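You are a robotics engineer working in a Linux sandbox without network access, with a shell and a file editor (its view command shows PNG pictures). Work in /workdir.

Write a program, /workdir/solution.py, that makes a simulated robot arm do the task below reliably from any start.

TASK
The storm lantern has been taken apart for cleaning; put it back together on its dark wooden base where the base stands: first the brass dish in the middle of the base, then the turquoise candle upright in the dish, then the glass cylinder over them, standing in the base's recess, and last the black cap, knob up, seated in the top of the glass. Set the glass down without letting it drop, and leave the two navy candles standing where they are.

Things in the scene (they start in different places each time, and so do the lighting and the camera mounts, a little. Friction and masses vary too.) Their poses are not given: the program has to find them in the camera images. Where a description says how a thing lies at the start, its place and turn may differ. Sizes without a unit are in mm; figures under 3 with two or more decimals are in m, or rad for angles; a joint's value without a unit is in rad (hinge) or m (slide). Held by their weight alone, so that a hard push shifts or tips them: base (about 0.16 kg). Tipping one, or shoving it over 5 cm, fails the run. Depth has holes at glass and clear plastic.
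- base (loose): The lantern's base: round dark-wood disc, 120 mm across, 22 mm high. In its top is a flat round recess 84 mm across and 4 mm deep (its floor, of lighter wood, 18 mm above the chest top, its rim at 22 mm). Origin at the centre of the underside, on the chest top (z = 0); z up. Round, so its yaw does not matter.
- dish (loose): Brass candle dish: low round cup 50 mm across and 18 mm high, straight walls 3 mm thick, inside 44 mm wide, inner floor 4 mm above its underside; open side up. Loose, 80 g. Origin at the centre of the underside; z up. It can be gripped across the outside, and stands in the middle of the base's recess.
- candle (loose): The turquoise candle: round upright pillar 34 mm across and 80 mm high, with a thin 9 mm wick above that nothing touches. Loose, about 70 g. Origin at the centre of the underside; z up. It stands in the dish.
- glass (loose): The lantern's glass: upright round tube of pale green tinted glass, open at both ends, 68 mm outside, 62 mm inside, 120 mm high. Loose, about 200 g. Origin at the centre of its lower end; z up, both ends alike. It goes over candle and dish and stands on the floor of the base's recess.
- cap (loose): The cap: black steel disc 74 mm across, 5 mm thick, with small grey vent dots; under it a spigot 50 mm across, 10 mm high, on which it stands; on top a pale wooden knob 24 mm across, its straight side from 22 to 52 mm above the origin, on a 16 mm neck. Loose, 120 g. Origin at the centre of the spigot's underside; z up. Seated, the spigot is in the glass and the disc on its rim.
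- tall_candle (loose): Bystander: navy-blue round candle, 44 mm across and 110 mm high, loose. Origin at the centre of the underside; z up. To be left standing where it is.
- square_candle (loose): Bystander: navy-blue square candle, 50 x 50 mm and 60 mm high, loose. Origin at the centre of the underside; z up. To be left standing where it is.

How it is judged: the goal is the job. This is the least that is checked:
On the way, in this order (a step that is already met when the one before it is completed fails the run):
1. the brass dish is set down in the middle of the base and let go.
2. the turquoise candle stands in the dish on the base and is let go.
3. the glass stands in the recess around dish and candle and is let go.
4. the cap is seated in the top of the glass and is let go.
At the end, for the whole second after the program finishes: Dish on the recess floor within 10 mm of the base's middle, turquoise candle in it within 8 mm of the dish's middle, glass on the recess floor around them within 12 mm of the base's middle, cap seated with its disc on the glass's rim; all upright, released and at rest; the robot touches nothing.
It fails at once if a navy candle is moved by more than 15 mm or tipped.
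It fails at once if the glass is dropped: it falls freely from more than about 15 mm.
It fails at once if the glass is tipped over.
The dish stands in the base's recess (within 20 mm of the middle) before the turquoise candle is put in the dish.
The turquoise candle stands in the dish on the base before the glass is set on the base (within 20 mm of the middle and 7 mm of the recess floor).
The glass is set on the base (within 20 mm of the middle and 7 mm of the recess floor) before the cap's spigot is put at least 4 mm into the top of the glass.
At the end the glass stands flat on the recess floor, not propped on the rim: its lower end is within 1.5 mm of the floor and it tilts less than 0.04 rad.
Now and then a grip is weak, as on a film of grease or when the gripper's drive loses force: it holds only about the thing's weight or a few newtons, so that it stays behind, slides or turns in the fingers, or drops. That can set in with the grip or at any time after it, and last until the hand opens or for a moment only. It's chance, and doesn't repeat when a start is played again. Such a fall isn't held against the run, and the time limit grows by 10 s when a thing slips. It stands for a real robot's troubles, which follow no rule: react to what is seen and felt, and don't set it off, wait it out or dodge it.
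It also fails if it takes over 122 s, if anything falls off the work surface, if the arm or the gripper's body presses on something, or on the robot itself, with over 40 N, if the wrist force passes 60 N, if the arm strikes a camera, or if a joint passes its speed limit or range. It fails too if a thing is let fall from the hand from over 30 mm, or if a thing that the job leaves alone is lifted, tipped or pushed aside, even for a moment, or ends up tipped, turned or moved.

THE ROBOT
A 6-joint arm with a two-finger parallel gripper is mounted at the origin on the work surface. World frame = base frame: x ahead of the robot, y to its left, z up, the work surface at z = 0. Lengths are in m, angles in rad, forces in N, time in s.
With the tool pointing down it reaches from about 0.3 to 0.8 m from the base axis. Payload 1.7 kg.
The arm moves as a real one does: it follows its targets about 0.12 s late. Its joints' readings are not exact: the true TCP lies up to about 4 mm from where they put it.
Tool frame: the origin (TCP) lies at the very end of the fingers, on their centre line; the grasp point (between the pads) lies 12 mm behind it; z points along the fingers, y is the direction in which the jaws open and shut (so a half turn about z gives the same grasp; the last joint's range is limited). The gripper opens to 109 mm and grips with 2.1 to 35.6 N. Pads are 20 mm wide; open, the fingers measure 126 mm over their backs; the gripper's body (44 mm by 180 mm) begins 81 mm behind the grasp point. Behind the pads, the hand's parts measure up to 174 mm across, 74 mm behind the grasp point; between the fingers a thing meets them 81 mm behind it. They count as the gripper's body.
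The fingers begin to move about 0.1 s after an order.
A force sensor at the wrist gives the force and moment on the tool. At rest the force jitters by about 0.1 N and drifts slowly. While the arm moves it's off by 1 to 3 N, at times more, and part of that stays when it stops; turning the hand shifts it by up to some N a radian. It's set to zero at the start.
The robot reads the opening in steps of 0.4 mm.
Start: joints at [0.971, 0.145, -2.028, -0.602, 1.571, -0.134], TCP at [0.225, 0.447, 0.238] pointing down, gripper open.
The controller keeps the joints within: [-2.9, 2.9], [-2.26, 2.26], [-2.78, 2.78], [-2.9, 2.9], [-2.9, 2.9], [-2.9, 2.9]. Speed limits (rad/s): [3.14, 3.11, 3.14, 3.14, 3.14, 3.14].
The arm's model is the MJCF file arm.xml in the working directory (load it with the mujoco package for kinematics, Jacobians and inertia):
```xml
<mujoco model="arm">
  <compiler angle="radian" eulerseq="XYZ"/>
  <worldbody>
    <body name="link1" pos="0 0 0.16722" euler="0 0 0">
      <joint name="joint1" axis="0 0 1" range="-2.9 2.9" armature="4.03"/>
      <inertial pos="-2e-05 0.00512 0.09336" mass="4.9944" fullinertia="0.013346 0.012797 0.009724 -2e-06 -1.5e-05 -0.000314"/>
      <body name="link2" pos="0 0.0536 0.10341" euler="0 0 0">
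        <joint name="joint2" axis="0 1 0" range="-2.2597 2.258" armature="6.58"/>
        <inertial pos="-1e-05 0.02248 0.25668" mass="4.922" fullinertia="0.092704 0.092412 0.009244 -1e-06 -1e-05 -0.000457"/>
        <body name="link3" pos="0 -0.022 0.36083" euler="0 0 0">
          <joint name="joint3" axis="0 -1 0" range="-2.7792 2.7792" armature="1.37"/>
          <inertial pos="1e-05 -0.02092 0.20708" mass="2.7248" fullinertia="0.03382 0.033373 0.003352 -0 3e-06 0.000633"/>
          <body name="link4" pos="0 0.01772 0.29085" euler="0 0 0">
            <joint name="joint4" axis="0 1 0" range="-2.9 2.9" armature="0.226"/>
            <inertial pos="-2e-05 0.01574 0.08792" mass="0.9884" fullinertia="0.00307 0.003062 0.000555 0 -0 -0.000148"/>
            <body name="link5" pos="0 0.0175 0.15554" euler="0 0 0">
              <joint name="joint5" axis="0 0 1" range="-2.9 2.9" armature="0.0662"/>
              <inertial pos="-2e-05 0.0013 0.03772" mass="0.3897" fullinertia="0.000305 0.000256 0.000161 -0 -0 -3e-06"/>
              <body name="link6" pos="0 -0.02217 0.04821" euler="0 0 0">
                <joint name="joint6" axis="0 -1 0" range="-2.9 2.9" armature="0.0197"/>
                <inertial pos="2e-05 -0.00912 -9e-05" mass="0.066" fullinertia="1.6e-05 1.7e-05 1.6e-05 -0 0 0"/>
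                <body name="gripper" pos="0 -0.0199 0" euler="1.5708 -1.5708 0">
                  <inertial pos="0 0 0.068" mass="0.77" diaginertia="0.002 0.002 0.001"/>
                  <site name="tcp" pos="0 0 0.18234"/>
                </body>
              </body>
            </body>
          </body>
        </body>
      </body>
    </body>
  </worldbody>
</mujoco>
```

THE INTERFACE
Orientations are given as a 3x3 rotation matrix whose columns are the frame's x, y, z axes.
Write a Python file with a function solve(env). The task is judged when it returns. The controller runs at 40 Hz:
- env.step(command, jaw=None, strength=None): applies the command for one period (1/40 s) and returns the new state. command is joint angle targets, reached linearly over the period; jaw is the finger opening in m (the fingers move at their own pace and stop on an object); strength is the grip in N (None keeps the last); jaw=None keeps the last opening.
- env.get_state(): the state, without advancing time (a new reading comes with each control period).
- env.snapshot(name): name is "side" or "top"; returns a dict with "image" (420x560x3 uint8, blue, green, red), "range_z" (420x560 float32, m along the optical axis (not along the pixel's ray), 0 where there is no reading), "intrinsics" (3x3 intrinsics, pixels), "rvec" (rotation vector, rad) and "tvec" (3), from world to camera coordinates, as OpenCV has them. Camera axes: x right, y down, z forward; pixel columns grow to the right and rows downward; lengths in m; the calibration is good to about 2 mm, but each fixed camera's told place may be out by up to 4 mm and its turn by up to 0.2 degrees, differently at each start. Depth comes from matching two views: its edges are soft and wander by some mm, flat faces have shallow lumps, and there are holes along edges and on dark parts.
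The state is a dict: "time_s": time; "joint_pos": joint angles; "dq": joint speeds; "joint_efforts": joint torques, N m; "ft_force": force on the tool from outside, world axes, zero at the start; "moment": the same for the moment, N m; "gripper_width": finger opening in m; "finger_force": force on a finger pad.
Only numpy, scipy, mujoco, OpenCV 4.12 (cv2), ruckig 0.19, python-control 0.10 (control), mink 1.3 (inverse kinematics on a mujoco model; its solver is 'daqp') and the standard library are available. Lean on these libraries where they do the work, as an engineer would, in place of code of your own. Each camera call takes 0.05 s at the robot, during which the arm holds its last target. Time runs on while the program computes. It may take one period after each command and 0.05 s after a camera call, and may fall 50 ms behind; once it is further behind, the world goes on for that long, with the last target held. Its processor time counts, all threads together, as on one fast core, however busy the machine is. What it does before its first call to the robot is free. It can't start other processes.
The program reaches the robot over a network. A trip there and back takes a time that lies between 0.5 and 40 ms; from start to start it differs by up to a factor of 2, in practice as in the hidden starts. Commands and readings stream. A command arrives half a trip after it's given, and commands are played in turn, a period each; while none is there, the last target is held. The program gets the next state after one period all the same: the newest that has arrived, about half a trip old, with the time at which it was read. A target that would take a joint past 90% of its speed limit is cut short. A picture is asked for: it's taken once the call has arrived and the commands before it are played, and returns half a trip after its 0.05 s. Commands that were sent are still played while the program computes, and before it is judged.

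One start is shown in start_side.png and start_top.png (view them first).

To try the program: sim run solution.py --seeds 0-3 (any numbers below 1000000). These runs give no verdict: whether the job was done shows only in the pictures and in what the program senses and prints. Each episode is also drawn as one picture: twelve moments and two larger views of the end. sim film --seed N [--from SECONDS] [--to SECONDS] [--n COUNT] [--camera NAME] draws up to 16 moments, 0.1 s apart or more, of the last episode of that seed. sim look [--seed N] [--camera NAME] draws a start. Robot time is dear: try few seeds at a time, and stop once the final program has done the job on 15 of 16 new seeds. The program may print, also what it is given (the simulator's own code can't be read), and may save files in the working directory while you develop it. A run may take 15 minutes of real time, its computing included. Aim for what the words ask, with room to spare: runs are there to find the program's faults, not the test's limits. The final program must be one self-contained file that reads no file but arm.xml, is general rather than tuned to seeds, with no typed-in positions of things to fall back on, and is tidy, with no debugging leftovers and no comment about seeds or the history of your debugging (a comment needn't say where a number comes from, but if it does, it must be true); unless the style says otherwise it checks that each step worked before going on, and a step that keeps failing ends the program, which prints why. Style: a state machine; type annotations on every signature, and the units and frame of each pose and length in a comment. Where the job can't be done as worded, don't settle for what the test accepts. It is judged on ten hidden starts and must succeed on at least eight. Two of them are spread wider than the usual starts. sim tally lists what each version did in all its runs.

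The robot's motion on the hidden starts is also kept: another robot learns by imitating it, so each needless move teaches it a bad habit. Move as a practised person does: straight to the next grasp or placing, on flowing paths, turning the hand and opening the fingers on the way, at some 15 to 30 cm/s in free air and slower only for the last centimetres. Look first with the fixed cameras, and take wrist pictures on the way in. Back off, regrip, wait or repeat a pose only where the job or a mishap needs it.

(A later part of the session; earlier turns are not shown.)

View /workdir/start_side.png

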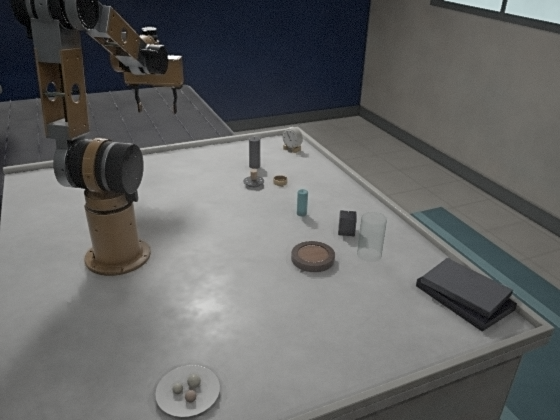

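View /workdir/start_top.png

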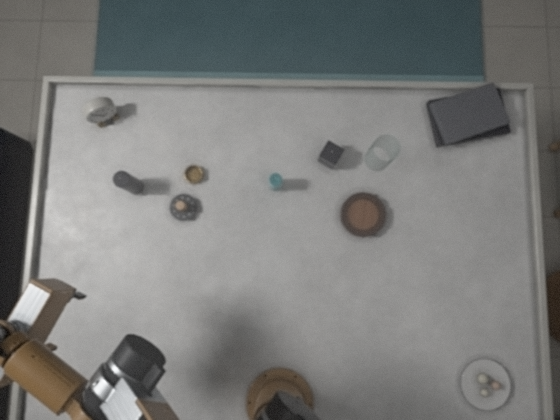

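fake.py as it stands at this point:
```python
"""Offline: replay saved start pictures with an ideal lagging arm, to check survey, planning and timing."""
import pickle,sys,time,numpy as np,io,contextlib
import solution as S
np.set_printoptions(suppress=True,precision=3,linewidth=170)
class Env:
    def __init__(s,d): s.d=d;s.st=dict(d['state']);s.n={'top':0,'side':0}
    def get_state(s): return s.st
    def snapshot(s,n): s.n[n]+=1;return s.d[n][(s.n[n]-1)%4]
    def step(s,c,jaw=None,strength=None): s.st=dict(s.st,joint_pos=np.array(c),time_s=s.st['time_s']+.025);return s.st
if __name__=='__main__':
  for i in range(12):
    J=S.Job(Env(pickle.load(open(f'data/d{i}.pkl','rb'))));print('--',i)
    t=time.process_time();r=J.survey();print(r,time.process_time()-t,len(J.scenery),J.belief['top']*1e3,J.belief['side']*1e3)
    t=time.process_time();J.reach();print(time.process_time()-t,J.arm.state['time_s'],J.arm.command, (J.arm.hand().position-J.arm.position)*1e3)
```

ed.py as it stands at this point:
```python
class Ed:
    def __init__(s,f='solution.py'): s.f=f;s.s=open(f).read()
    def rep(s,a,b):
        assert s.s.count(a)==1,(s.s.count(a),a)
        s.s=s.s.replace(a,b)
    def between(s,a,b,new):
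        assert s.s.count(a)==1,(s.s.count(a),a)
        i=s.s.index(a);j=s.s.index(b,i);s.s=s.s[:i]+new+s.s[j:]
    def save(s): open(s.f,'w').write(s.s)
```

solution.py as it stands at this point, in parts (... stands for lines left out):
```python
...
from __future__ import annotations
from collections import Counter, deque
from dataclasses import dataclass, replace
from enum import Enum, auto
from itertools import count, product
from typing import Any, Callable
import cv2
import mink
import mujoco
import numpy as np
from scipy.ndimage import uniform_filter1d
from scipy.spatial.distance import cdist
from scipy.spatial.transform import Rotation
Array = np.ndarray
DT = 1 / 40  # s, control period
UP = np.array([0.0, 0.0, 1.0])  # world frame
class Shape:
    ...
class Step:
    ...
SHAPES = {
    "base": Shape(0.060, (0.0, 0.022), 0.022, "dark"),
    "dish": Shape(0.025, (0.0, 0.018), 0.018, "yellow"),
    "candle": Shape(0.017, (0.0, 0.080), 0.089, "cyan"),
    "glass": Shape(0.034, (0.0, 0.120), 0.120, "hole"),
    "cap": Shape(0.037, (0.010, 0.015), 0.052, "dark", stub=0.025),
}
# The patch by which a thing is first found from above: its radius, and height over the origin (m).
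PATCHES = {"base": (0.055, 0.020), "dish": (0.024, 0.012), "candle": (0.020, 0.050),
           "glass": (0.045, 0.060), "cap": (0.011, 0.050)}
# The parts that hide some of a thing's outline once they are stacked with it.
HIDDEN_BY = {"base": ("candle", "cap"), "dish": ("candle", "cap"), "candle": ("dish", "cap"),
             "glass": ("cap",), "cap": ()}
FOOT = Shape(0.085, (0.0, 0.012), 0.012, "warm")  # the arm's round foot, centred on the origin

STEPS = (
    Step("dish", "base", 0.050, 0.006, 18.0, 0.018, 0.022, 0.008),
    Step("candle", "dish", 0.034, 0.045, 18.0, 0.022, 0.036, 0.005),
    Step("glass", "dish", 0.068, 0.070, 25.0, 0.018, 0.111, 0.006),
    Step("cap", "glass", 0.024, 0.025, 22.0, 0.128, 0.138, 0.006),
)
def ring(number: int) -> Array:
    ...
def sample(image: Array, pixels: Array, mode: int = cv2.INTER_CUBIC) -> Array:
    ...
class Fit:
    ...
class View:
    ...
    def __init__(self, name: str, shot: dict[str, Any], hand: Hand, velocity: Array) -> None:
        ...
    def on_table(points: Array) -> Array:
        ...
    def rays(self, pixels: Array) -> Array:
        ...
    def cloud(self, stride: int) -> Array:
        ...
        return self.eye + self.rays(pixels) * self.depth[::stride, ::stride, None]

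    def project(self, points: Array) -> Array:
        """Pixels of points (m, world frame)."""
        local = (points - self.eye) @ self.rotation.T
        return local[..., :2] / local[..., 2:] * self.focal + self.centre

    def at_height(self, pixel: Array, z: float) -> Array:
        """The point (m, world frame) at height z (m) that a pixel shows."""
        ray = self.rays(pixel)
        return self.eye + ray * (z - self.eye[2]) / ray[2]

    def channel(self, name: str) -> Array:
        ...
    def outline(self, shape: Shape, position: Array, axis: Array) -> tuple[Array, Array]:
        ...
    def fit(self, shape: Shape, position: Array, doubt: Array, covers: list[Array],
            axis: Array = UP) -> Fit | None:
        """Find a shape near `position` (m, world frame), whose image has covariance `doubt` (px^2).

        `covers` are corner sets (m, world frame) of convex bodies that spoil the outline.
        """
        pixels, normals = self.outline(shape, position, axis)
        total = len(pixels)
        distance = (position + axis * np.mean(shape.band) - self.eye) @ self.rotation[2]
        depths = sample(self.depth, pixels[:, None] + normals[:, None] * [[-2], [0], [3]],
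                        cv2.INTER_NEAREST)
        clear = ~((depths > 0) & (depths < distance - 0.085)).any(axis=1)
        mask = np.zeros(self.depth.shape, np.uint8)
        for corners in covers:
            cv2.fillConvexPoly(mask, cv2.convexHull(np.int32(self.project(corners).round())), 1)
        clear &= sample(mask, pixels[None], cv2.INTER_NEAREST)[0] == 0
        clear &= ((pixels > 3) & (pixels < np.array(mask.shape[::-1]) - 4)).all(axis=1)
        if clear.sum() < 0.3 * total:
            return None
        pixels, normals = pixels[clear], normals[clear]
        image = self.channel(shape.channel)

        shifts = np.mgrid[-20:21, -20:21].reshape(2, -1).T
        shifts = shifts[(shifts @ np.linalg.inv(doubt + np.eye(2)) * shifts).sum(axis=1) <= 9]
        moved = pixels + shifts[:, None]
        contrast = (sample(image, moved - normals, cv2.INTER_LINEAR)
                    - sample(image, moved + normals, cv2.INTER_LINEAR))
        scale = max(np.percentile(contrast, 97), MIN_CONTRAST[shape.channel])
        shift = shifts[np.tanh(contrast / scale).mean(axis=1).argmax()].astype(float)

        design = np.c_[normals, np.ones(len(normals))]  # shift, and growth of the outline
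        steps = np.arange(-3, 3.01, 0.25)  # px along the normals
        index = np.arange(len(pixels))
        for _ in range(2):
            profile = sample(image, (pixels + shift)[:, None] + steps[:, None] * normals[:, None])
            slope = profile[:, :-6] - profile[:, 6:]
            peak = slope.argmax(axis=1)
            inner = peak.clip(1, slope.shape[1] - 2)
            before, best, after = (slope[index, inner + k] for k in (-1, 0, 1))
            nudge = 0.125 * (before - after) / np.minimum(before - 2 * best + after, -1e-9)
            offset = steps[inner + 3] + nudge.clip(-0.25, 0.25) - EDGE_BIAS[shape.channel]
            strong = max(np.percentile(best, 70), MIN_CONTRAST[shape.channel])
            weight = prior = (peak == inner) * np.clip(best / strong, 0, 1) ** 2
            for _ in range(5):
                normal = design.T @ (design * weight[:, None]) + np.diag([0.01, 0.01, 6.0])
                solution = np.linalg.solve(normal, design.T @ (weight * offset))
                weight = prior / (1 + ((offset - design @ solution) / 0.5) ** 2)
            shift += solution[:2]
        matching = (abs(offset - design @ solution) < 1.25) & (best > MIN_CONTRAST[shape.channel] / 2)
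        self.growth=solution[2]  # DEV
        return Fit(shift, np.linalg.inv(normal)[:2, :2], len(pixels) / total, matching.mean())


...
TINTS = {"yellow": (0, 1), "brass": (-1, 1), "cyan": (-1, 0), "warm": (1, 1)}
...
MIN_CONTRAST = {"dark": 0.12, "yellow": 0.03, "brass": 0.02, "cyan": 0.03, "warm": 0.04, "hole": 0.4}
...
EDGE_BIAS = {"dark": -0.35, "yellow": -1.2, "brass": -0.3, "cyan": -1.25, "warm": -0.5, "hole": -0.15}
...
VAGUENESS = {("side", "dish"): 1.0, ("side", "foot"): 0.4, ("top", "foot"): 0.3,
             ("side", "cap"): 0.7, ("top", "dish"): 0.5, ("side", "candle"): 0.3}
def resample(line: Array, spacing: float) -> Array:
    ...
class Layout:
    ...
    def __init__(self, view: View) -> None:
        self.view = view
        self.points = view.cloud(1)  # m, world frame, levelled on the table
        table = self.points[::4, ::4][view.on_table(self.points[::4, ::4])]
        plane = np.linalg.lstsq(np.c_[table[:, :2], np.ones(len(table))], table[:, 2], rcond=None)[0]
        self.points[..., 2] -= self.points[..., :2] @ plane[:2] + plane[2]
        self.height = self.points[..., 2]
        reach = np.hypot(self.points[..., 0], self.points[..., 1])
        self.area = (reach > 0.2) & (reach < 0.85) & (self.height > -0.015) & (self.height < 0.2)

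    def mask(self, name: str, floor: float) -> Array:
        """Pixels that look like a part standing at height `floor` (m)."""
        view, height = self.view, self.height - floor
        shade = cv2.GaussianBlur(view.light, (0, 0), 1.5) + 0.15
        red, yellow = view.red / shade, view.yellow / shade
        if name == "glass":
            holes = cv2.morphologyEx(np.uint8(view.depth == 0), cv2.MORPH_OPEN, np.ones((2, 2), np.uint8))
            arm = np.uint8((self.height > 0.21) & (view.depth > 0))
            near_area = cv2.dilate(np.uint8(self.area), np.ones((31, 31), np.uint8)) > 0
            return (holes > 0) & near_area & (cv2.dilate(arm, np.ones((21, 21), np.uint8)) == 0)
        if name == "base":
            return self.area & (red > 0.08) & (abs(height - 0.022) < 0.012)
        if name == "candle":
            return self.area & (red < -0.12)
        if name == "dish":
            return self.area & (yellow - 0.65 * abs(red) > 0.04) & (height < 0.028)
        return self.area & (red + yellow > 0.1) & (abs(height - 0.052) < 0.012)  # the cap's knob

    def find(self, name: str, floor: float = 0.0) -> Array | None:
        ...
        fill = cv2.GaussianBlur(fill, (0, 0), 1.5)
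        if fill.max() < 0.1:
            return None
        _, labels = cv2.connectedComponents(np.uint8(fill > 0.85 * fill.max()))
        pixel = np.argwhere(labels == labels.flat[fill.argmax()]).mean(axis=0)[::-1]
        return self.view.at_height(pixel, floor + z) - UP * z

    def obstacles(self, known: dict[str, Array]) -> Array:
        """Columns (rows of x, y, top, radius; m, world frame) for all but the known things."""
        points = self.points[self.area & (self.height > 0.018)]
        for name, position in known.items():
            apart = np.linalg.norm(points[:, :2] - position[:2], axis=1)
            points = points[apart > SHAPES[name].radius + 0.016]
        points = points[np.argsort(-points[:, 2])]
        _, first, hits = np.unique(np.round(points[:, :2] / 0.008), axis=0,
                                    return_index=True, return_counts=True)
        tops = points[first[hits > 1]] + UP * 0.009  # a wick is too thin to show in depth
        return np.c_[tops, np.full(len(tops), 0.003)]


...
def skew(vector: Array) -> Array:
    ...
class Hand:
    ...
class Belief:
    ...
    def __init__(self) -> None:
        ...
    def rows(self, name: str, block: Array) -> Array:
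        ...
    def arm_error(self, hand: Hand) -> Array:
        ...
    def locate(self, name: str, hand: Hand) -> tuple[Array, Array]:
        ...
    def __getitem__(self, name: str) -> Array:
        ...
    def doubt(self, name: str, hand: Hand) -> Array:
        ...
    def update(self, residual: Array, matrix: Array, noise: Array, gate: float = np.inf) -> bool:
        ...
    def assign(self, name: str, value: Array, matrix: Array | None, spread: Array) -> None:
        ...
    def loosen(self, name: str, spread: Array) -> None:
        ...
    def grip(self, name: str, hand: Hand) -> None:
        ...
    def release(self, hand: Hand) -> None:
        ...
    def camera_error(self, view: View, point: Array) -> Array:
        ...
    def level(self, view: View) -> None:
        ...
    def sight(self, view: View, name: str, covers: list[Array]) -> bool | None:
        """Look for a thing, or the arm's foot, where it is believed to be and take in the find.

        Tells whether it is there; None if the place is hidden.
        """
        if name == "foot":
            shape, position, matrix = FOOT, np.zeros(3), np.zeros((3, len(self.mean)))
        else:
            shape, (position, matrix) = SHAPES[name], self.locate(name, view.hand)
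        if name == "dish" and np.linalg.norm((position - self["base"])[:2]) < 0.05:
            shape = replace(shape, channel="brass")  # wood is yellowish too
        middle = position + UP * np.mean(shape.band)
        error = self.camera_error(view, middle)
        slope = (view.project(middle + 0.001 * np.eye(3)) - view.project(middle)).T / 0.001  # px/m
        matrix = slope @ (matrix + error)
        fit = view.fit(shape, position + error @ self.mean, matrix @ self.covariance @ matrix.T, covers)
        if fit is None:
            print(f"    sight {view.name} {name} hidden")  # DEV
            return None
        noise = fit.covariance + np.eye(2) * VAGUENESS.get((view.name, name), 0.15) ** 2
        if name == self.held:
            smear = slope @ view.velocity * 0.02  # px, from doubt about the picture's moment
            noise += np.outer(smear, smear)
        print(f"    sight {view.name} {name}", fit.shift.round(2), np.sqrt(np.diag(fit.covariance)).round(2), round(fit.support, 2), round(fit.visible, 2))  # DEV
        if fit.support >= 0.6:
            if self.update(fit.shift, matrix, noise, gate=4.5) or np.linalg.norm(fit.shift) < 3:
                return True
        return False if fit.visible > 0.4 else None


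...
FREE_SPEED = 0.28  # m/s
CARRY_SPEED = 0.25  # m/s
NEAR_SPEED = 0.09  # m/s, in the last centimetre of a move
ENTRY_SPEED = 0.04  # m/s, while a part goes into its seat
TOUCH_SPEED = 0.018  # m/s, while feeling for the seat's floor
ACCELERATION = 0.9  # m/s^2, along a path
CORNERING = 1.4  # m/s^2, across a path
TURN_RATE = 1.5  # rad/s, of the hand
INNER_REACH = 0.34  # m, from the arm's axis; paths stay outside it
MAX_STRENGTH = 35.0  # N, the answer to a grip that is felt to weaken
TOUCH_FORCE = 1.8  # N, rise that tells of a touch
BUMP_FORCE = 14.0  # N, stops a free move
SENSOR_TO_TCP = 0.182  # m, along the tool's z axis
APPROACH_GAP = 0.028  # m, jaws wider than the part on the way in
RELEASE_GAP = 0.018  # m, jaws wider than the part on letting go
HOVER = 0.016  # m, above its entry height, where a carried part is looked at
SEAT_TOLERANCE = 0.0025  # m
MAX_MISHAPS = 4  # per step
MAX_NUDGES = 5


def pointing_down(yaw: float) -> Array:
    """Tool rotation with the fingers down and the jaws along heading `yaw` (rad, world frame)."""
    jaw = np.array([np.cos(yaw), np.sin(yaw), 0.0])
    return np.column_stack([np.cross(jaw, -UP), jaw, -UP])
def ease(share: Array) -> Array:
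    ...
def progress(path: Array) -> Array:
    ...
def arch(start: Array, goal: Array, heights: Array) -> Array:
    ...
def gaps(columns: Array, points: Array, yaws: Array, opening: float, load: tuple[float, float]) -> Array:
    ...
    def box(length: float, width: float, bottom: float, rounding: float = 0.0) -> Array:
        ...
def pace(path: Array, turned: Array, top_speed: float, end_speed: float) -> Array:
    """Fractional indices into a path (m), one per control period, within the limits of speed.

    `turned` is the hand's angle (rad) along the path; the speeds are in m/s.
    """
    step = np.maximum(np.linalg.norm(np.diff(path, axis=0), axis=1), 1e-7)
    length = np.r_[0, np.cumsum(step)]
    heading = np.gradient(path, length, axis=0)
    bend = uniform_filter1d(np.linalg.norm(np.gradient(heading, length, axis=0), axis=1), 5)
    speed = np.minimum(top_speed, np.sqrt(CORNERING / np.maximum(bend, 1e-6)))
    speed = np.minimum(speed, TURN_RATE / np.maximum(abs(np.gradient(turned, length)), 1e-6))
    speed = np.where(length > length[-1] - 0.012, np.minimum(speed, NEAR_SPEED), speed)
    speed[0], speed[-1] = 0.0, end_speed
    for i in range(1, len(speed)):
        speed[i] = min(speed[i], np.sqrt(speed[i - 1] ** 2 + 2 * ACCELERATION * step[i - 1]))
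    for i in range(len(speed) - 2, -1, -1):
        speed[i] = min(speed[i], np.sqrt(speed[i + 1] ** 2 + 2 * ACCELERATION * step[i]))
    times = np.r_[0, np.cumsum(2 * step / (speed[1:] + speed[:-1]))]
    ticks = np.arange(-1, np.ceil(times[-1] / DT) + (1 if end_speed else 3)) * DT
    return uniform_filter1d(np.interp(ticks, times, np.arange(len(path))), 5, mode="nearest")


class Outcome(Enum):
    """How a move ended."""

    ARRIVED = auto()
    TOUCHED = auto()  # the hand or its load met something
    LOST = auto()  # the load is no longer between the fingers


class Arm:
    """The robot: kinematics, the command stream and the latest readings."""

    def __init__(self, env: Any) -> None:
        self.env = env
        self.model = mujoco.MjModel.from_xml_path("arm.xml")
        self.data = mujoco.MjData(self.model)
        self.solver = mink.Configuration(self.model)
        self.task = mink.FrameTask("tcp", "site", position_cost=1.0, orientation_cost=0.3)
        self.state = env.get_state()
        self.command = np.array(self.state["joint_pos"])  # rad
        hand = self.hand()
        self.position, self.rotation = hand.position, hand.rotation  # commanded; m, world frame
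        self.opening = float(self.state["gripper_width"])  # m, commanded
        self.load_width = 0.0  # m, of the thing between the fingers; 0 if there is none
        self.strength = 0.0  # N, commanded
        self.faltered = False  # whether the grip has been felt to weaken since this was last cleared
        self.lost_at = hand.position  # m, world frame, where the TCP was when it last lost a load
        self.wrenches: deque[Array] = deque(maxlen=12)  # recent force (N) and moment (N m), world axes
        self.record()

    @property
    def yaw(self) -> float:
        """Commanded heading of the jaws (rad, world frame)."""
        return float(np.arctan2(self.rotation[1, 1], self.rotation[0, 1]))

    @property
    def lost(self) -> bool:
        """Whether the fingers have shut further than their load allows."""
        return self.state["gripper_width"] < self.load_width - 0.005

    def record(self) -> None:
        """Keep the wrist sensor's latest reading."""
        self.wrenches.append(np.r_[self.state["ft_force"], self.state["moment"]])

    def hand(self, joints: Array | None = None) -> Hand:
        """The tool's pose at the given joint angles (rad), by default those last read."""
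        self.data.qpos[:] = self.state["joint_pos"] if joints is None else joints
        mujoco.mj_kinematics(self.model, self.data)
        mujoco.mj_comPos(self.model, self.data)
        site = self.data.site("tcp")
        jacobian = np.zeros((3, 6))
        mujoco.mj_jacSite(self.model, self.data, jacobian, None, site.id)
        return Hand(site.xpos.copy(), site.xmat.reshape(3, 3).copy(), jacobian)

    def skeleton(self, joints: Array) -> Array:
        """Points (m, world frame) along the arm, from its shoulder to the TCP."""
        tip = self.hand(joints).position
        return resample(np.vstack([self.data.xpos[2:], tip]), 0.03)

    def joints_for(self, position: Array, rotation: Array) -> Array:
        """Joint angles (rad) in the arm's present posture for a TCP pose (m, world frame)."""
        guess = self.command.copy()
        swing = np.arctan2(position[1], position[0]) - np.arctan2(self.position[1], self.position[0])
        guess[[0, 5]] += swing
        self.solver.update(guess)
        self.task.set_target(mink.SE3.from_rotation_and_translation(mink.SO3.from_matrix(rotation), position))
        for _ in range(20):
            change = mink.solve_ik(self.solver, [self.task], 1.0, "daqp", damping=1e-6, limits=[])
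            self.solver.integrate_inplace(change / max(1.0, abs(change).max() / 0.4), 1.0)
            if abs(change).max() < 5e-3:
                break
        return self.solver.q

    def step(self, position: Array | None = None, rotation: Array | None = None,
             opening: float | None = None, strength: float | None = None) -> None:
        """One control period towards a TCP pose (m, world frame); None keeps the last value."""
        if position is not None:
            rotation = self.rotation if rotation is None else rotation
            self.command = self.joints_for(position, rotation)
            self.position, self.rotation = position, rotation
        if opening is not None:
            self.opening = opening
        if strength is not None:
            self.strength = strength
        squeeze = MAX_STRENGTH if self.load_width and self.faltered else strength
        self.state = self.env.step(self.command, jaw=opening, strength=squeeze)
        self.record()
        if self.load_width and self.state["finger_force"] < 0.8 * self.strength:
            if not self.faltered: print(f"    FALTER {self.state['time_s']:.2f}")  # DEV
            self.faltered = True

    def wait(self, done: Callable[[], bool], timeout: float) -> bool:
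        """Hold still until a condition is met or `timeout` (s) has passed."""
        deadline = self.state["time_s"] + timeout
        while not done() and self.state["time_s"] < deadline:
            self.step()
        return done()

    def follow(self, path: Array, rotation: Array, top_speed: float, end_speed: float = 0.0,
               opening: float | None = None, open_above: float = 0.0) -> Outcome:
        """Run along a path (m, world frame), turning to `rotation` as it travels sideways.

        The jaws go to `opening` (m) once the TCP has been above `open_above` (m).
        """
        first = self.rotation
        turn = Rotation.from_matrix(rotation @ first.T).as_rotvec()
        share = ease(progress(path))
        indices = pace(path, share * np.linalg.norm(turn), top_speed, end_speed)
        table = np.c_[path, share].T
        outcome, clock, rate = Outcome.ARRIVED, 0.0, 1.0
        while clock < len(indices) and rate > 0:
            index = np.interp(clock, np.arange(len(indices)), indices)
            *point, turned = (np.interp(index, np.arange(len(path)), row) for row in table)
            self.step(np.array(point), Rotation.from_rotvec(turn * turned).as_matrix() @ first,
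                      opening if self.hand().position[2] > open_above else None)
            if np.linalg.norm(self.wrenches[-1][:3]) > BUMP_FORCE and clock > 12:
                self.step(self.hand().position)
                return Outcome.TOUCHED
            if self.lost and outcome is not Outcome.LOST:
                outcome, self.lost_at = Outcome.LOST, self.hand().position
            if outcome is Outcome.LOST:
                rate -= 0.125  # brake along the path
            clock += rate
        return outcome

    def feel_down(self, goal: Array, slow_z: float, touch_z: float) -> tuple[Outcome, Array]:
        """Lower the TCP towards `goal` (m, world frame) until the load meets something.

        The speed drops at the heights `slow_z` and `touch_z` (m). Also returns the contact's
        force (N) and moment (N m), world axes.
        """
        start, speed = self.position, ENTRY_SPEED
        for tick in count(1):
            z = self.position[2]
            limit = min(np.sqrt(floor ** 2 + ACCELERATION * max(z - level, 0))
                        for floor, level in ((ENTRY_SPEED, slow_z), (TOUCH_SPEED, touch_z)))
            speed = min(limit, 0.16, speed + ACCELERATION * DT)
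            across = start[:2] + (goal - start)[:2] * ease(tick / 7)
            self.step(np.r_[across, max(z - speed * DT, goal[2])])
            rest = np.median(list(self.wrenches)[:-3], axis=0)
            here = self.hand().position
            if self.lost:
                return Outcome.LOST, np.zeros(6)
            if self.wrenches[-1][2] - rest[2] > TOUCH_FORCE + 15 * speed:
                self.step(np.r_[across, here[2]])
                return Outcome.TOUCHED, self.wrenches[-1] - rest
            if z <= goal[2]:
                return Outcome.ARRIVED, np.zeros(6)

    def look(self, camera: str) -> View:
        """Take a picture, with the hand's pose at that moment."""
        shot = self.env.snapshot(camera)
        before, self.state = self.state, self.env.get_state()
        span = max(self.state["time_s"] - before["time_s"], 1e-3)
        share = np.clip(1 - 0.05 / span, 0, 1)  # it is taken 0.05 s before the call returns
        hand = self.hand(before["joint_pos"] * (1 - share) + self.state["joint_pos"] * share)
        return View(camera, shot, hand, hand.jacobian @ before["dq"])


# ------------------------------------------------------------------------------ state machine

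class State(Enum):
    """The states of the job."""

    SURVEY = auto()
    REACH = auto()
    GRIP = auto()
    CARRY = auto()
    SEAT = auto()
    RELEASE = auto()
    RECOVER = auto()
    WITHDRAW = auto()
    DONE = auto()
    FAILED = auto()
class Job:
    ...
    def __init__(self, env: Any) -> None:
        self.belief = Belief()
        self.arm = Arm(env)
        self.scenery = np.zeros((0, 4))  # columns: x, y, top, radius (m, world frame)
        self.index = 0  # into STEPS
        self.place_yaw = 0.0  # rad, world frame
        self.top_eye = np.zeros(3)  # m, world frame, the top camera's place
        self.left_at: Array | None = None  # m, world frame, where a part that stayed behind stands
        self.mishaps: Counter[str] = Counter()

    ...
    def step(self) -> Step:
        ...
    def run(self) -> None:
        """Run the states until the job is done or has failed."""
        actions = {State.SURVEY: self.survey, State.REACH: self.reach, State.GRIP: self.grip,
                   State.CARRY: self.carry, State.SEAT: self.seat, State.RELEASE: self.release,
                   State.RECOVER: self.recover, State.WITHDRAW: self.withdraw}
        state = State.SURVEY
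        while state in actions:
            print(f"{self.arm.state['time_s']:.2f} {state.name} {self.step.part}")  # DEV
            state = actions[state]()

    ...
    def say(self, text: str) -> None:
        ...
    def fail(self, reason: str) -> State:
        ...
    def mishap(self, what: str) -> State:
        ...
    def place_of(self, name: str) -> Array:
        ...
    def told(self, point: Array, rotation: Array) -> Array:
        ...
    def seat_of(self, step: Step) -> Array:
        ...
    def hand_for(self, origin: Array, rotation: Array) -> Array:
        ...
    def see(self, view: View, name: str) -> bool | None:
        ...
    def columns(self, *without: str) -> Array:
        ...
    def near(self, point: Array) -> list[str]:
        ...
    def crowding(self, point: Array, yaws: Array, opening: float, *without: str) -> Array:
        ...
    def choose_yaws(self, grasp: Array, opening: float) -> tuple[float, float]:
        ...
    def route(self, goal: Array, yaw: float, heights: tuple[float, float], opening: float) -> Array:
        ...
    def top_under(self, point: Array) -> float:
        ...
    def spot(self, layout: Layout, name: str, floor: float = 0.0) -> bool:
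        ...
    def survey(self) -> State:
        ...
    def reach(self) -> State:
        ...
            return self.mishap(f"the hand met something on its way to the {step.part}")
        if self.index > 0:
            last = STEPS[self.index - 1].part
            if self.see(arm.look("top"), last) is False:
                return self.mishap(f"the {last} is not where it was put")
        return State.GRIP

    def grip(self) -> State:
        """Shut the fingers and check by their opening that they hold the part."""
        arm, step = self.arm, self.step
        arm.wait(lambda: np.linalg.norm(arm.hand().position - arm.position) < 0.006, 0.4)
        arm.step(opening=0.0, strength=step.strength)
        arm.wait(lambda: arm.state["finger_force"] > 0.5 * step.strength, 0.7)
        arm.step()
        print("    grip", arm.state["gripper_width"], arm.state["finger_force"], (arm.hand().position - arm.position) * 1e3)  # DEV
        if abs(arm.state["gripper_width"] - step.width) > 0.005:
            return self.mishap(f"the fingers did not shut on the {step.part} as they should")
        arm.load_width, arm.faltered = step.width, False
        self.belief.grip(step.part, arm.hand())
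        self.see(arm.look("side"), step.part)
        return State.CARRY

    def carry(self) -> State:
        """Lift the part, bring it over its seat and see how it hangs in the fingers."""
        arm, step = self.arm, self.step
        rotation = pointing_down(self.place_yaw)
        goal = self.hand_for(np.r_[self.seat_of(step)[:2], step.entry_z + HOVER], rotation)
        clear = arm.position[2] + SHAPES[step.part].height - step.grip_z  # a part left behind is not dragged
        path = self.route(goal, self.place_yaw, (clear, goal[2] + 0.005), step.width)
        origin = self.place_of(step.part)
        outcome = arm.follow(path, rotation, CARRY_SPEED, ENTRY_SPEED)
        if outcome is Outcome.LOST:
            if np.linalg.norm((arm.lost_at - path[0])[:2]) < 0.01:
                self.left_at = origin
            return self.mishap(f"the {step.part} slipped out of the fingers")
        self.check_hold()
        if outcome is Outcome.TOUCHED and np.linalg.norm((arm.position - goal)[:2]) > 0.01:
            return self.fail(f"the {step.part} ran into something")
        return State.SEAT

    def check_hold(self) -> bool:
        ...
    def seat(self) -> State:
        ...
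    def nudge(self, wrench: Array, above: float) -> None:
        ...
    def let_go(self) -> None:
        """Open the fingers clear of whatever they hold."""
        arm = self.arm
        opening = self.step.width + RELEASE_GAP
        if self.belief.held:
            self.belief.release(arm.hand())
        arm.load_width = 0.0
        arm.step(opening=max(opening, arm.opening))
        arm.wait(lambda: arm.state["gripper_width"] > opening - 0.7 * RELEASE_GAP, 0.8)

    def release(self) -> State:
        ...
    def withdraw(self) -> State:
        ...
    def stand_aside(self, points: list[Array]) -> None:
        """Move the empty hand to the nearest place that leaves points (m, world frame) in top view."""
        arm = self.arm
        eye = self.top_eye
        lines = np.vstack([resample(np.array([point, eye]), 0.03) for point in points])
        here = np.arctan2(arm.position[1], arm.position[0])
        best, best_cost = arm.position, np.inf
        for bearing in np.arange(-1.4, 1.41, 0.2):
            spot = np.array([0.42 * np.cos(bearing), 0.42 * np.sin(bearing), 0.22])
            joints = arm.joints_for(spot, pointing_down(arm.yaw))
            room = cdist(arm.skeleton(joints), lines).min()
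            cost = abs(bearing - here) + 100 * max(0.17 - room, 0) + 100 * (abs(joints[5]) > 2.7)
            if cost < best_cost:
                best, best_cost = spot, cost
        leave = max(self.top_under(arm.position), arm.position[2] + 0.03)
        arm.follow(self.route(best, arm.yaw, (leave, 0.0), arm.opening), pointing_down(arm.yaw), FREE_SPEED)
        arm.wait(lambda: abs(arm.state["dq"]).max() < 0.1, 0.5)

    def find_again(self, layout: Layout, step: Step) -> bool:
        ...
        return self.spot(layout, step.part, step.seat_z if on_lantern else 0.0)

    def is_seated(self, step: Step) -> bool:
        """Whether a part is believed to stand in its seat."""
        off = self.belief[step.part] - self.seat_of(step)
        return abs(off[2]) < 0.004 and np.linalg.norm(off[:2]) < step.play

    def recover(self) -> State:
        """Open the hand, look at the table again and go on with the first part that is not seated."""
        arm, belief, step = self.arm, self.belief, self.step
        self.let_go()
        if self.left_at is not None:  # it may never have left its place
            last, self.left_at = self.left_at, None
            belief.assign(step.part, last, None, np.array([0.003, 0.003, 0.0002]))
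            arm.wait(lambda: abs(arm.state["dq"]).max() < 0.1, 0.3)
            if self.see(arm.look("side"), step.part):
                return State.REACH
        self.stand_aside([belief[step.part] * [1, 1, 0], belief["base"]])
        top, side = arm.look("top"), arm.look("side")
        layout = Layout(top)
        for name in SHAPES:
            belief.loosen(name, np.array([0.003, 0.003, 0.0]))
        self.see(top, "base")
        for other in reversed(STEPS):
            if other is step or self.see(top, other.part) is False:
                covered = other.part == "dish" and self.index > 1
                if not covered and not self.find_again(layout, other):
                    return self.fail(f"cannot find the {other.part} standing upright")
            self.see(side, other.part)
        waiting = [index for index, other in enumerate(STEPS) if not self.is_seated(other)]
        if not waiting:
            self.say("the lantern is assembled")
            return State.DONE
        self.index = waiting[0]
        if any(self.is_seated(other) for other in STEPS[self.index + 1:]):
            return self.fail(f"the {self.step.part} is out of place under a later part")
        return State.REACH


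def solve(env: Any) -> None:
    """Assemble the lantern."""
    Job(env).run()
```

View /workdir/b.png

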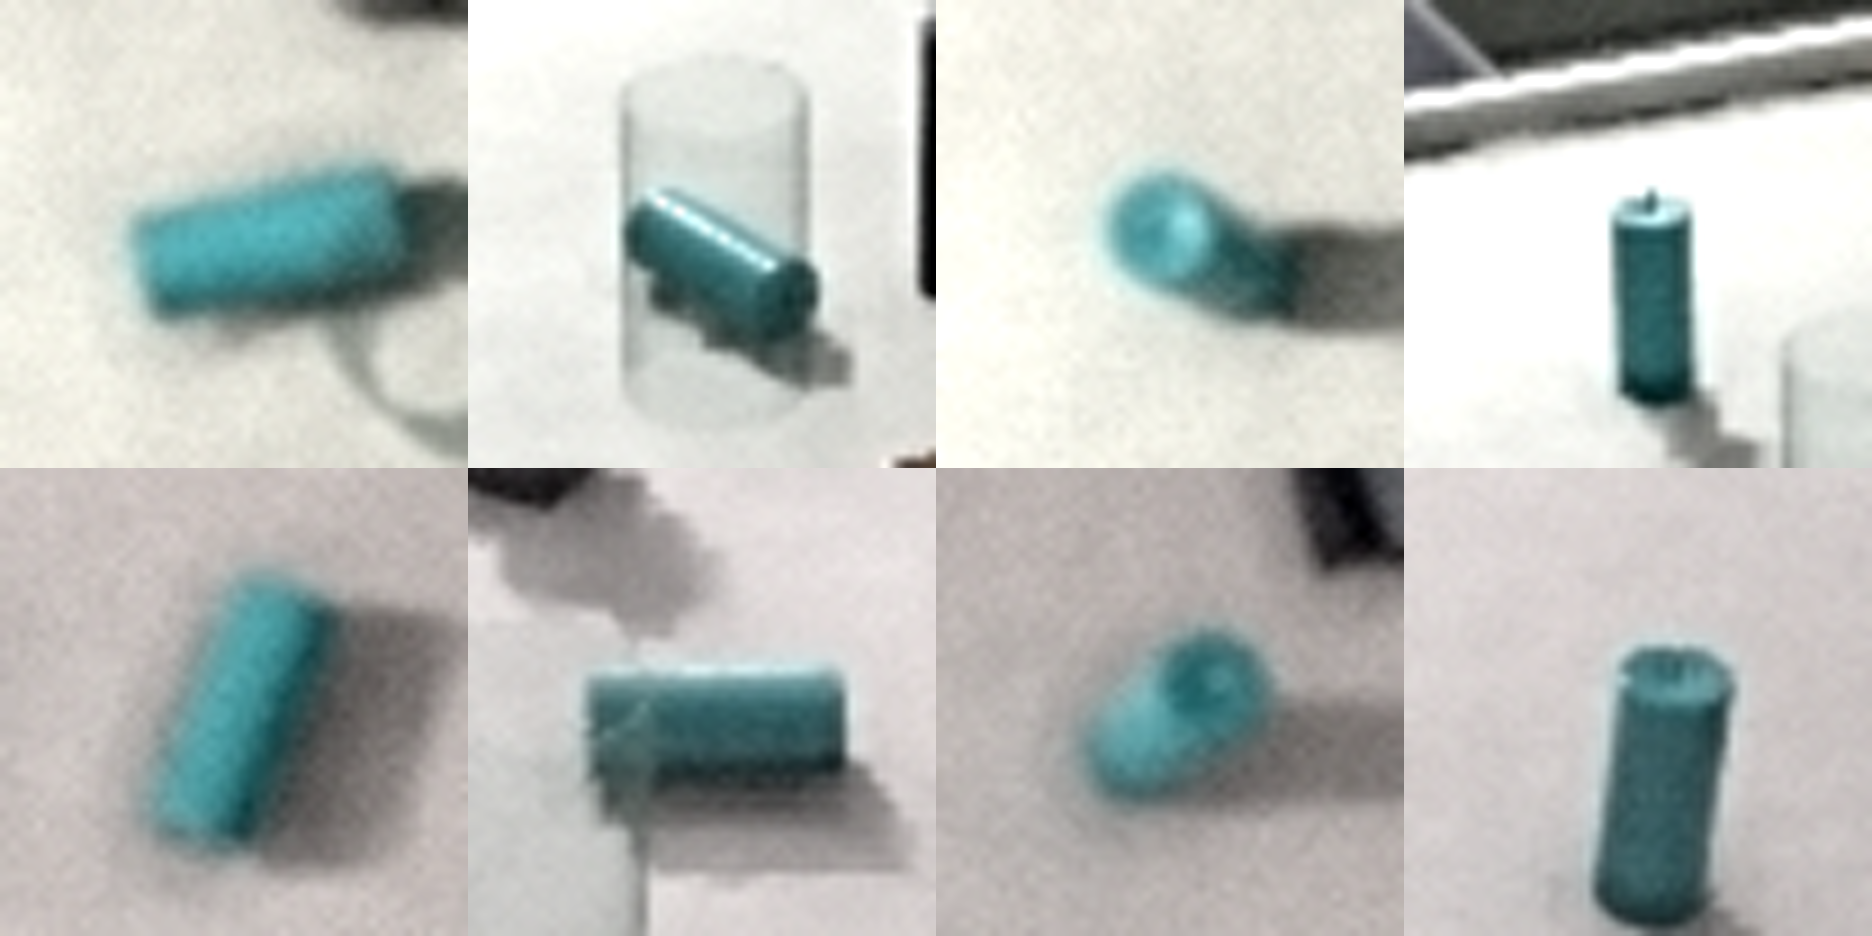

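```bash
cd /workdir; cat > ex3.py <<'E'
from fake import *
from solution import *
for i in range(12):
    J=S.Job(Env(pickle.load(open(f'data/d{i}.pkl','rb'))))
    with contextlib.redirect_stdout(io.StringIO()): J.survey()
    vs=[J.arm.look('top') for k in range(4)];out=[]
    for p in (J.belief['candle']+UP*.08,J.belief['base']+[.009,.009,.018],np.array([.3,.1,0])):
        p=p+J.belief.camera_error(vs[0],p)@J.belief.mean
        pts=np.vstack([ring(16)*r for r in(.001,.003,.005,.007,.009)])
        y=np.mean([sample(v.light,v.project(p+pts)[None])[0] for v in vs],0);A=np.c_[pts[:,:2],np.ones(len(pts))]
        out.append(np.std(y-A@np.linalg.lstsq(A,y,rcond=None)[0])*1e3)
    print(i,np.array(out))
E
python ex3.py
```

```text
0 [23.524  9.42   6.912]
1 [25.838  7.55   6.408]
2 [50.567  7.295  5.865]
3 [17.41   9.486  9.368]
4 [27.876  7.611  4.849]
5 [45.194  7.056  4.483]
6 [15.075  6.435  7.275]
7 [18.317  6.217  5.534]
8 [22.716  8.114  8.17 ]
9 [32.067  6.548  7.335]
10 [28.629 11.253  5.516]
11 [28.039  8.319  6.137]
```

```bash
cd /workdir; python - <<'E'
from ed import Ed
e=Ed()
e.rep("fit.support >= 0.6","fit.support >= 0.5")
e.rep("        self.growth=solution[2]  # DEV\n","")
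e.rep('''        self.area = (reach > 0.2) & (reach < 0.85) & (self.height > -0.015) & (self.height < 0.2)
''','''        self.area = (reach > 0.2) & (reach < 0.85) & (self.height > -0.015) & (self.height < 0.2)
        holes = cv2.morphologyEx(np.uint8(view.depth == 0), cv2.MORPH_OPEN, np.ones((2, 2), np.uint8))
        by_area = cv2.dilate(np.uint8(self.area), np.ones((31, 31), np.uint8))
        by_arm = cv2.dilate(np.uint8((self.height > 0.21) & (view.depth > 0)), np.ones((21, 21), np.uint8))
        self.holes = (holes > 0) & (by_area > 0) & (by_arm == 0)
''')
e.between('''            holes = cv2.morphologyEx(np.uint8(view.depth == 0), cv2.MORPH_OPEN, np.ones((2, 2), np.uint8))
            arm =''','''        if name == "base":''','''            return self.holes
''')
e.rep("return self.area & (red < -0.12)","return (self.area | self.holes) & (red < -0.14)")
e.rep('''    def obstacles(self''','''    def lying(self, name: str) -> tuple[Array, Array] | None:
        """Middle (m) and axis, world frame, of the candle or the glass if it lies on its side."""
        view, shape = self.view, SHAPES[name]
        number, labels, stats, _ = cv2.connectedComponentsWithStats(np.uint8(self.mask(name, 0.0)))
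        if number < 2 or stats[1:, cv2.CC_STAT_AREA].max() < 150:
            return None
        blob = labels == 1 + stats[1:, cv2.CC_STAT_AREA].argmax()
        top = 2 * shape.radius
        if name == "candle" and (blob & self.area).any():
            top = np.percentile(self.height[blob & self.area], 90)
            if top > 0.068:
                return None
        points = view.at_height(np.argwhere(blob)[:, ::-1], max(top - shape.radius, shape.radius))
        middle = points.mean(axis=0)
        axis = np.r_[np.linalg.eigh(np.cov(points[:, :2].T))[1][:, 1], 0.0]
        if name == "glass":
            flat = view.fit(shape, middle - axis * shape.height / 2, np.eye(2) * 4, [], axis)
            upright = view.fit(shape, self.find(name), np.eye(2) * 4, [])
            if flat is None or (upright is not None and upright.support >= flat.support):
                return None
        return middle, axis

    def obstacles(self''')
e.rep('''        """The point (m, world frame) at height z (m) that a pixel shows."""
        ray = self.rays(pixel)
        return self.eye + ray * (z - self.eye[2]) / ray[2]''','''        """The points (m, world frame) at height z (m) that pixels show."""
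        rays = self.rays(pixels)
        return self.eye + rays * (z - self.eye[2]) / rays[..., 2:]''')
e.rep("def at_height(self, pixel: Array","def at_height(self, pixels: Array")
e.between('    def skeleton(','    def step(self, position','''    def spheres(self, joints: Array) -> Array:
        """Balls (rows of x, y, z, radius; m, world frame) around the arm, from the elbow on."""
        hand = self.hand(joints)
        elbow, wrist = self.data.body("link3").xpos, self.data.body("link4")
        motor = wrist.xpos + np.outer([0.0, -0.04, -0.08], wrist.xmat.reshape(3, 3)[:, 1])
        links = resample(np.vstack([elbow, self.data.xpos[4:]]), 0.04)
        body = hand.position + np.array(list(product([0.0], np.linspace(-0.07, 0.07, 5), (-0.11, -0.15)))) @ hand.rotation.T
        return np.vstack([np.c_[points, np.full(len(points), radius)]
                          for points, radius in ((motor, 0.055), (links, 0.045), (body, 0.03))])

    def joints_for(self, position: Array, rotation: Array, near: Array | None = None) -> Array:
        """Joint angles (rad) for a TCP pose (m, world frame), by default near the last command."""
        guess = np.array(self.command if near is None else near)
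        old = self.hand(guess).position
        guess[[0, 5]] += np.arctan2(position[1], position[0]) - np.arctan2(old[1], old[0])
        self.solver.update(guess)
        self.task.set_target(mink.SE3.from_rotation_and_translation(mink.SO3.from_matrix(rotation), position))
        for _ in range(20):
            change = mink.solve_ik(self.solver, [self.task], 1.0, "daqp", damping=1e-6, limits=[])
            self.solver.integrate_inplace(change / max(1.0, abs(change).max() / 0.4), 1.0)
            if abs(change).max() < 5e-3:
                break
        return self.solver.q

    def room(self, columns: Array, position: Array, rotation: Array, near: Array) -> tuple[float, Array]:
        """The arm's least gap (m) to table and columns at a TCP pose (m, world frame), and its joints.

        The gap is negative for a pose that is out of reach from the joint angles `near` (rad).
        """
        joints = self.joints_for(position, rotation, near)
        missed = np.linalg.norm(self.hand(joints).position - position) > 0.001
        if missed or (abs(joints) > self.model.jnt_range[:, 1] - 0.12).any() or joints[2] > -0.4:
            return -1.0, joints
        balls = self.spheres(joints)
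        apart = np.hypot(np.maximum(cdist(balls[:, :2], columns[:, :2]) - columns[:, 3], 0),
                         np.maximum(balls[:, 2:3] - columns[:, 2], 0))
        return float((np.minimum(apart.min(axis=1), balls[:, 2]) - balls[:, 3]).min()), joints

''')
e.rep("cdist(arm.skeleton(joints), lines).min()","cdist(arm.spheres(joints)[:, :3], lines).min()")
e.rep("max(0.17 - room, 0)","max(0.13 - room, 0)")
e.rep("leave = max(self.top_under(arm.position), arm.position[2] + 0.03)","leave = max(self.top_under(arm.position), arm.position[2], TURN_HEIGHT * (arm.rotation[2, 2] > -0.95)) + 0.02")
e.rep("HOVER =","TURN_HEIGHT = 0.19  # m, of the TCP while the hand is tilted over the table\nHOVER =")
e.rep("    WITHDRAW = auto()","    TURN = auto()\n    WITHDRAW = auto()")
e.rep("State.RECOVER: self.recover, ","State.RECOVER: self.recover, State.TURN: self.turn, ")
e.rep('''        self.mishaps: Counter[str] = Counter()
''','''        self.fallen = (np.zeros(3), UP)  # middle (m) and upward axis of a fallen part, world frame
        self.likely_top = np.zeros(3)  # world frame, where a fallen part's top end probably points
        self.mishaps: Counter[str] = Counter()
''')
e.rep('''        if outcome is Outcome.LOST:
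            if np.linalg''','''        if outcome is Outcome.LOST:
            self.likely_top = goal - path[0]  # a dropped part topples forwards
            if np.linalg''')
e.between('    def recover(self)','def solve(','''    def settled_layout(self) -> Layout:
        """The top view, once the part in hand has stopped rolling."""
        arm, last = self.arm, None
        for _ in range(12):
            layout = Layout(arm.look("top"))
            pose = layout.lying(self.step.part) if self.step.part in CAN_LIE else None
            if pose is None or (last is not None and np.linalg.norm(pose[0] - last) < 0.0015):
                break
            last = pose[0]
            arm.wait(lambda: False, 0.2)
        return layout

    def wick_is_up(self) -> bool:
        """Whether the standing candle's upper face shows the wick's hollow; its underside is plain."""
        face = self.belief["candle"] + UP * SHAPES["candle"].band[1]
        spots = np.vstack([ring(16) * radius for radius in (0.001, 0.003, 0.005, 0.007, 0.009)])
        views = [self.arm.look("top") for _ in range(6)]
        face += self.belief.camera_error(views[0], face) @ self.belief.mean
        light = np.mean([sample(view.light, view.project(face + spots)[None])[0] for view in views], axis=0)
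        design = np.c_[spots[:, :2], np.ones(len(spots))]
        relief = np.std(light - design @ np.linalg.lstsq(design, light, rcond=None)[0])
        print("    relief", relief)  # DEV
        return relief > 0.011

    def recover(self) -> State:
        """Open the hand, look at the table again and go on with the first part that is not seated."""
        arm, belief, step = self.arm, self.belief, self.step
        self.let_go()
        if self.left_at is not None:  # it may never have left its place
            last, self.left_at = self.left_at, None
            belief.assign(step.part, last, None, np.array([0.003, 0.003, 0.0002]))
            arm.wait(lambda: abs(arm.state["dq"]).max() < 0.1, 0.3)
            if self.see(arm.look("side"), step.part):
                return State.REACH
        self.stand_aside([belief[step.part] * [1, 1, 0], belief["base"]])
        layout = self.settled_layout()
        top, side = layout.view, arm.look("side")
        for name in SHAPES:
            belief.loosen(name, np.array([0.003, 0.003, 0.0]))
        for view in (top, side):
            self.see(view, "base")
        lying = layout.lying(step.part) if step.part in CAN_LIE else None
        if lying is not None:
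            middle, axis = lying
            self.fallen = (middle - belief.camera_error(top, middle) @ belief.mean * [1, 1, 0],
                           axis if axis @ self.likely_top >= 0 else -axis)
            return State.TURN
        for other in reversed(STEPS):
            if other is step or self.see(top, other.part) is False:
                covered = other.part == "dish" and self.index > 1
                if not covered and not self.find_again(layout, other):
                    return self.mishap(f"cannot find the {other.part} standing upright")
            self.see(side, other.part)
        if step.part == "candle" and self.mishaps["turn"] and not self.wick_is_up():
            self.fallen = (belief["candle"] + UP * SHAPES["candle"].band[1] / 2, -UP)
            return State.TURN
        waiting = [index for index, other in enumerate(STEPS) if not self.is_seated(other)]
        if not waiting:
            self.say("the lantern is assembled")
            return State.DONE
        self.index = waiting[0]
        if any(self.is_seated(other) for other in STEPS[self.index + 1:]):
            return self.fail(f"the {self.step.part} is out of place under a later part")
        return State.REACH

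    def free_spots(self, point: Array) -> Array:
        """The open places on the table (m, world frame) that are handiest from a point."""
        spots = np.array([[reach * np.cos(bearing), reach * np.sin(bearing), 0.0]
                          for reach in (0.4, 0.48, 0.56) for bearing in np.arange(-1.1, 1.11, 0.15)])
        columns = self.columns(self.step.part)
        room = (cdist(spots[:, :2], columns[:, :2]) - columns[:, 3]).min(axis=1)
        cost = abs(np.linalg.norm((spots - point)[:, :2], axis=1) - 0.15) + 20 * np.maximum(0.11 - room, 0)
        return spots[np.argsort(cost)[:3]]

    def tilted_grips(self) -> list[tuple[float, Array, Array, Array]]:
        """Ways to take the fallen part, best first.

        Each is a cost, the tool's rotation, the joints (rad) and the quarter turn that follows
        (world frame). A part with no room for a tilted hand is only moved into the open.
        """
        arm, (middle, axis) = self.arm, self.fallen
        leans = ring(8) if axis[2] else [axis, -axis] if self.step.part == "glass" else [axis]
        columns, grips = self.columns(self.step.part), []
        for lean, tilt, flip in product(leans, np.radians([45, 30, 60, 0]), (1, -1)):
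            jaw, fingers = flip * np.cross(UP, lean), -np.cos(tilt) * UP - np.sin(tilt) * lean
            rotation = np.column_stack([np.cross(jaw, fingers), jaw, fingers])
            room, joints = arm.room(columns, middle, rotation, arm.command)
            turn = Rotation.from_rotvec(np.cross(lean, UP) * np.pi / 2 * (tilt > 0)).as_matrix()
            if room > 0.004:
                cost = abs(joints - arm.command).max() + 3 * abs(tilt - np.pi / 4) + 10 * (tilt == 0)
                grips.append((cost + 100 * max(0.025 - room, 0), rotation, joints, turn))
        return sorted(grips, key=lambda grip: grip[0])

    def plan_turn(self) -> tuple[Array, Array, Array] | None:
        """Tool rotations to take the fallen part and to set it down, and its new middle (m, world frame)."""
        arm, shape, (middle, axis) = self.arm, SHAPES[self.step.part], self.fallen
        columns, spots = self.columns(self.step.part), self.free_spots(middle)
        for _, pick, start, turn in self.tilted_grips()[:6]:
            rest = UP * (shape.band[1] / 2 if abs(turn[2] @ axis) > 0.5 else shape.radius)
            plans = []
            for spot, heading in product(spots, np.radians(np.arange(-150, 181, 30))):
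                place = Rotation.from_rotvec(UP * heading).as_matrix() @ turn @ pick
                swing = Rotation.from_matrix(place @ pick.T).as_rotvec()
                least, joints = 1.0, start
                for share, z in ((0.33, TURN_HEIGHT), (0.67, TURN_HEIGHT), (1.0, rest[2])):
                    point = np.r_[(middle + (spot - middle) * share)[:2], z]
                    room, joints = arm.room(columns, point, Rotation.from_rotvec(swing * share).as_matrix() @ pick, joints)
                    least = min(least, room)
                    if least < 0.015:
                        break
                else:
                    plans.append((abs(joints - start).sum() + 100 * max(0.04 - least, 0), place, spot + rest))
            if plans:
                return pick, *min(plans, key=lambda plan: plan[0])[1:]
        return None

    def turn(self) -> State:
        """Take a fallen part with a tilted hand, give it a quarter turn and set it on the table."""
        arm, step, (middle, axis) = self.arm, self.step, self.fallen
        self.mishaps["turn"] += 1
        plan = self.plan_turn() if self.mishaps["turn"] <= MAX_TURNS else None
        if plan is None:
            return self.fail(f"the {step.part} has fallen over and cannot be stood up")
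        pick, place, goal = plan
        self.say(f"the {step.part} is not upright; turning it")
        print("    turn", middle, axis, pick[:, 2], place[:, 2], goal)  # DEV
        self.belief.assign(step.part, middle * [1, 1, 0], None, np.full(3, 0.005))
        path = arch(arm.position, self.told(middle - UP * 0.002, pick), np.array([0.0, TURN_HEIGHT - 0.04]))
        if arm.follow(path, pick, FREE_SPEED, opening=step.width + APPROACH_GAP) is Outcome.TOUCHED or not self.close():
            return self.mishap(f"could not take hold of the fallen {step.part}")
        target = self.told(goal, place)
        path = arch(arm.position, target + UP * 0.025, np.full(2, TURN_HEIGHT - 0.03))
        self.belief.assign(step.part, goal * [1, 1, 0], None, np.full(3, 0.005))
        self.likely_top = place @ pick.T @ axis
        if arm.follow(path, place, CARRY_SPEED, ENTRY_SPEED) is Outcome.LOST:
            return self.mishap(f"the {step.part} slipped out of the fingers")
        arm.feel_down(target - UP * 0.012, target[2] + 0.025, target[2] + 0.008)
        return State.RECOVER


''')
e.rep("MAX_NUDGES = 5","MAX_NUDGES = 5  # per seating\nMAX_TURNS = 5  # of fallen parts")
e.rep("FOOT = Shape",'CAN_LIE = ("candle", "glass")  # the parts that can be stood up after a fall\nFOOT = Shape')
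e.between('    def grip(self) -> State','        self.belief.grip(step.part','''    def close(self) -> bool:
        """Shut the fingers; tells by their opening whether they hold the part."""
        arm, step = self.arm, self.step
        arm.wait(lambda: np.linalg.norm(arm.hand().position - arm.position) < 0.006, 0.4)
        arm.step(opening=0.0, strength=step.strength)
        arm.wait(lambda: arm.state["finger_force"] > 0.15 * step.strength, 0.7)
        arm.step()
        print("    grip", arm.state["gripper_width"], arm.state["finger_force"], (arm.hand().position - arm.position) * 1e3)  # DEV
        if not arm.wait(lambda: abs(arm.state["gripper_width"] - step.width) < 0.004, 0.2):
            return False
        arm.load_width, arm.faltered = step.width, False
        return True

    def grip(self) -> State:
        """Take hold of the part and see where the jaws have centred it."""
        arm, step = self.arm, self.step
        if not self.close():
            return self.mishap(f"the fingers did not shut on the {step.part} as they should")
''')
e.rep("        opening = self.step.width + RELEASE_GAP\n","        opening = max(self.step.width, arm.state[\"gripper_width\"] * (arm.opening == 0)) + RELEASE_GAP\n")
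e.save()
E
python - <<'E'
import os;os.chdir('/workdir');import sys;sys.path.insert(0,'.')
from fake import *
from solution import *
for f,idx in (('1799216902325880992',1),('1799216947281711470',1),('1799216992447799660',2),('1799217026984545968',2),('1799216952273011894',1)):
    log,shots=pickle.load(open(f'logs/{f}.pkl','rb'))
    J=Job(Env({'state':shots[0][2],'top':[shots[0][4]]*4,'side':[shots[1][4]]*4}))
    with contextlib.redirect_stdout(io.StringIO()): J.survey()
    k=[i for i in range(2,len(shots)-1) if shots[i][0]=='top' and shots[i+1][0]=='side' and shots[i+1][1]==shots[i][1]][-1]
    L=Layout(View('top',shots[k][4],None,None));J.index=idx;J.arm.command=shots[k][2]['joint_pos']
    r=L.lying(J.step.part);print(r)
    if r:
      for sg in(1,-1,0):
        J.fallen=(r[0],r[1]*sg) if sg else (r[0]+UP*.02,-UP);t=time.process_time();p=J.plan_turn();print('  ',p and (p[0][:,2],p[1][:,2],p[2]),time.process_time()-t)
E
```

```text
(array([0.536, 0.21 , 0.017]), array([-0.383,  0.924,  0.   ]))
   (array([ 0.271, -0.653, -0.707]), array([-0.271,  0.653, -0.707]), array([0.367, 0.309, 0.04 ])) 0.32345996700000024
   None 0.0329784519999996
   (array([-0.   , -0.707, -0.707]), array([-0.612,  0.354, -0.707]), array([0.367, 0.309, 0.017])) 0.565590372
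(array([ 0.508, -0.193,  0.017]), array([-0.927,  0.376,  0.   ]))
   (array([ 0., -0., -1.]), array([ 0.,  0., -1.]), array([ 0.526, -0.192,  0.017])) 0.34412338300000034
   (array([-0.655,  0.266, -0.707]), array([-0.558, -0.434, -0.707]), array([ 0.526, -0.192,  0.04 ])) 0.367833439
   (array([-0.5  , -0.5  , -0.707]), array([-0.183, -0.683, -0.707]), array([ 0.526, -0.192,  0.017])) 0.4754283810000004
(array([ 0.399, -0.035,  0.034]), array([-0.57 ,  0.821,  0.   ]))
   (array([-0.403,  0.581, -0.707]), array([-0.705, -0.059, -0.707]), array([ 0.351, -0.192,  0.06 ])) 0.3980869180000006
   (array([-0.403,  0.581, -0.707]), array([-0.705, -0.059, -0.707]), array([ 0.351, -0.192,  0.06 ])) 0.40387429299999944
   (array([-0.5  , -0.5  , -0.707]), array([-0.183,  0.683, -0.707]), array([ 0.376, -0.137,  0.034])) 0.3974695480000001
None
None
```

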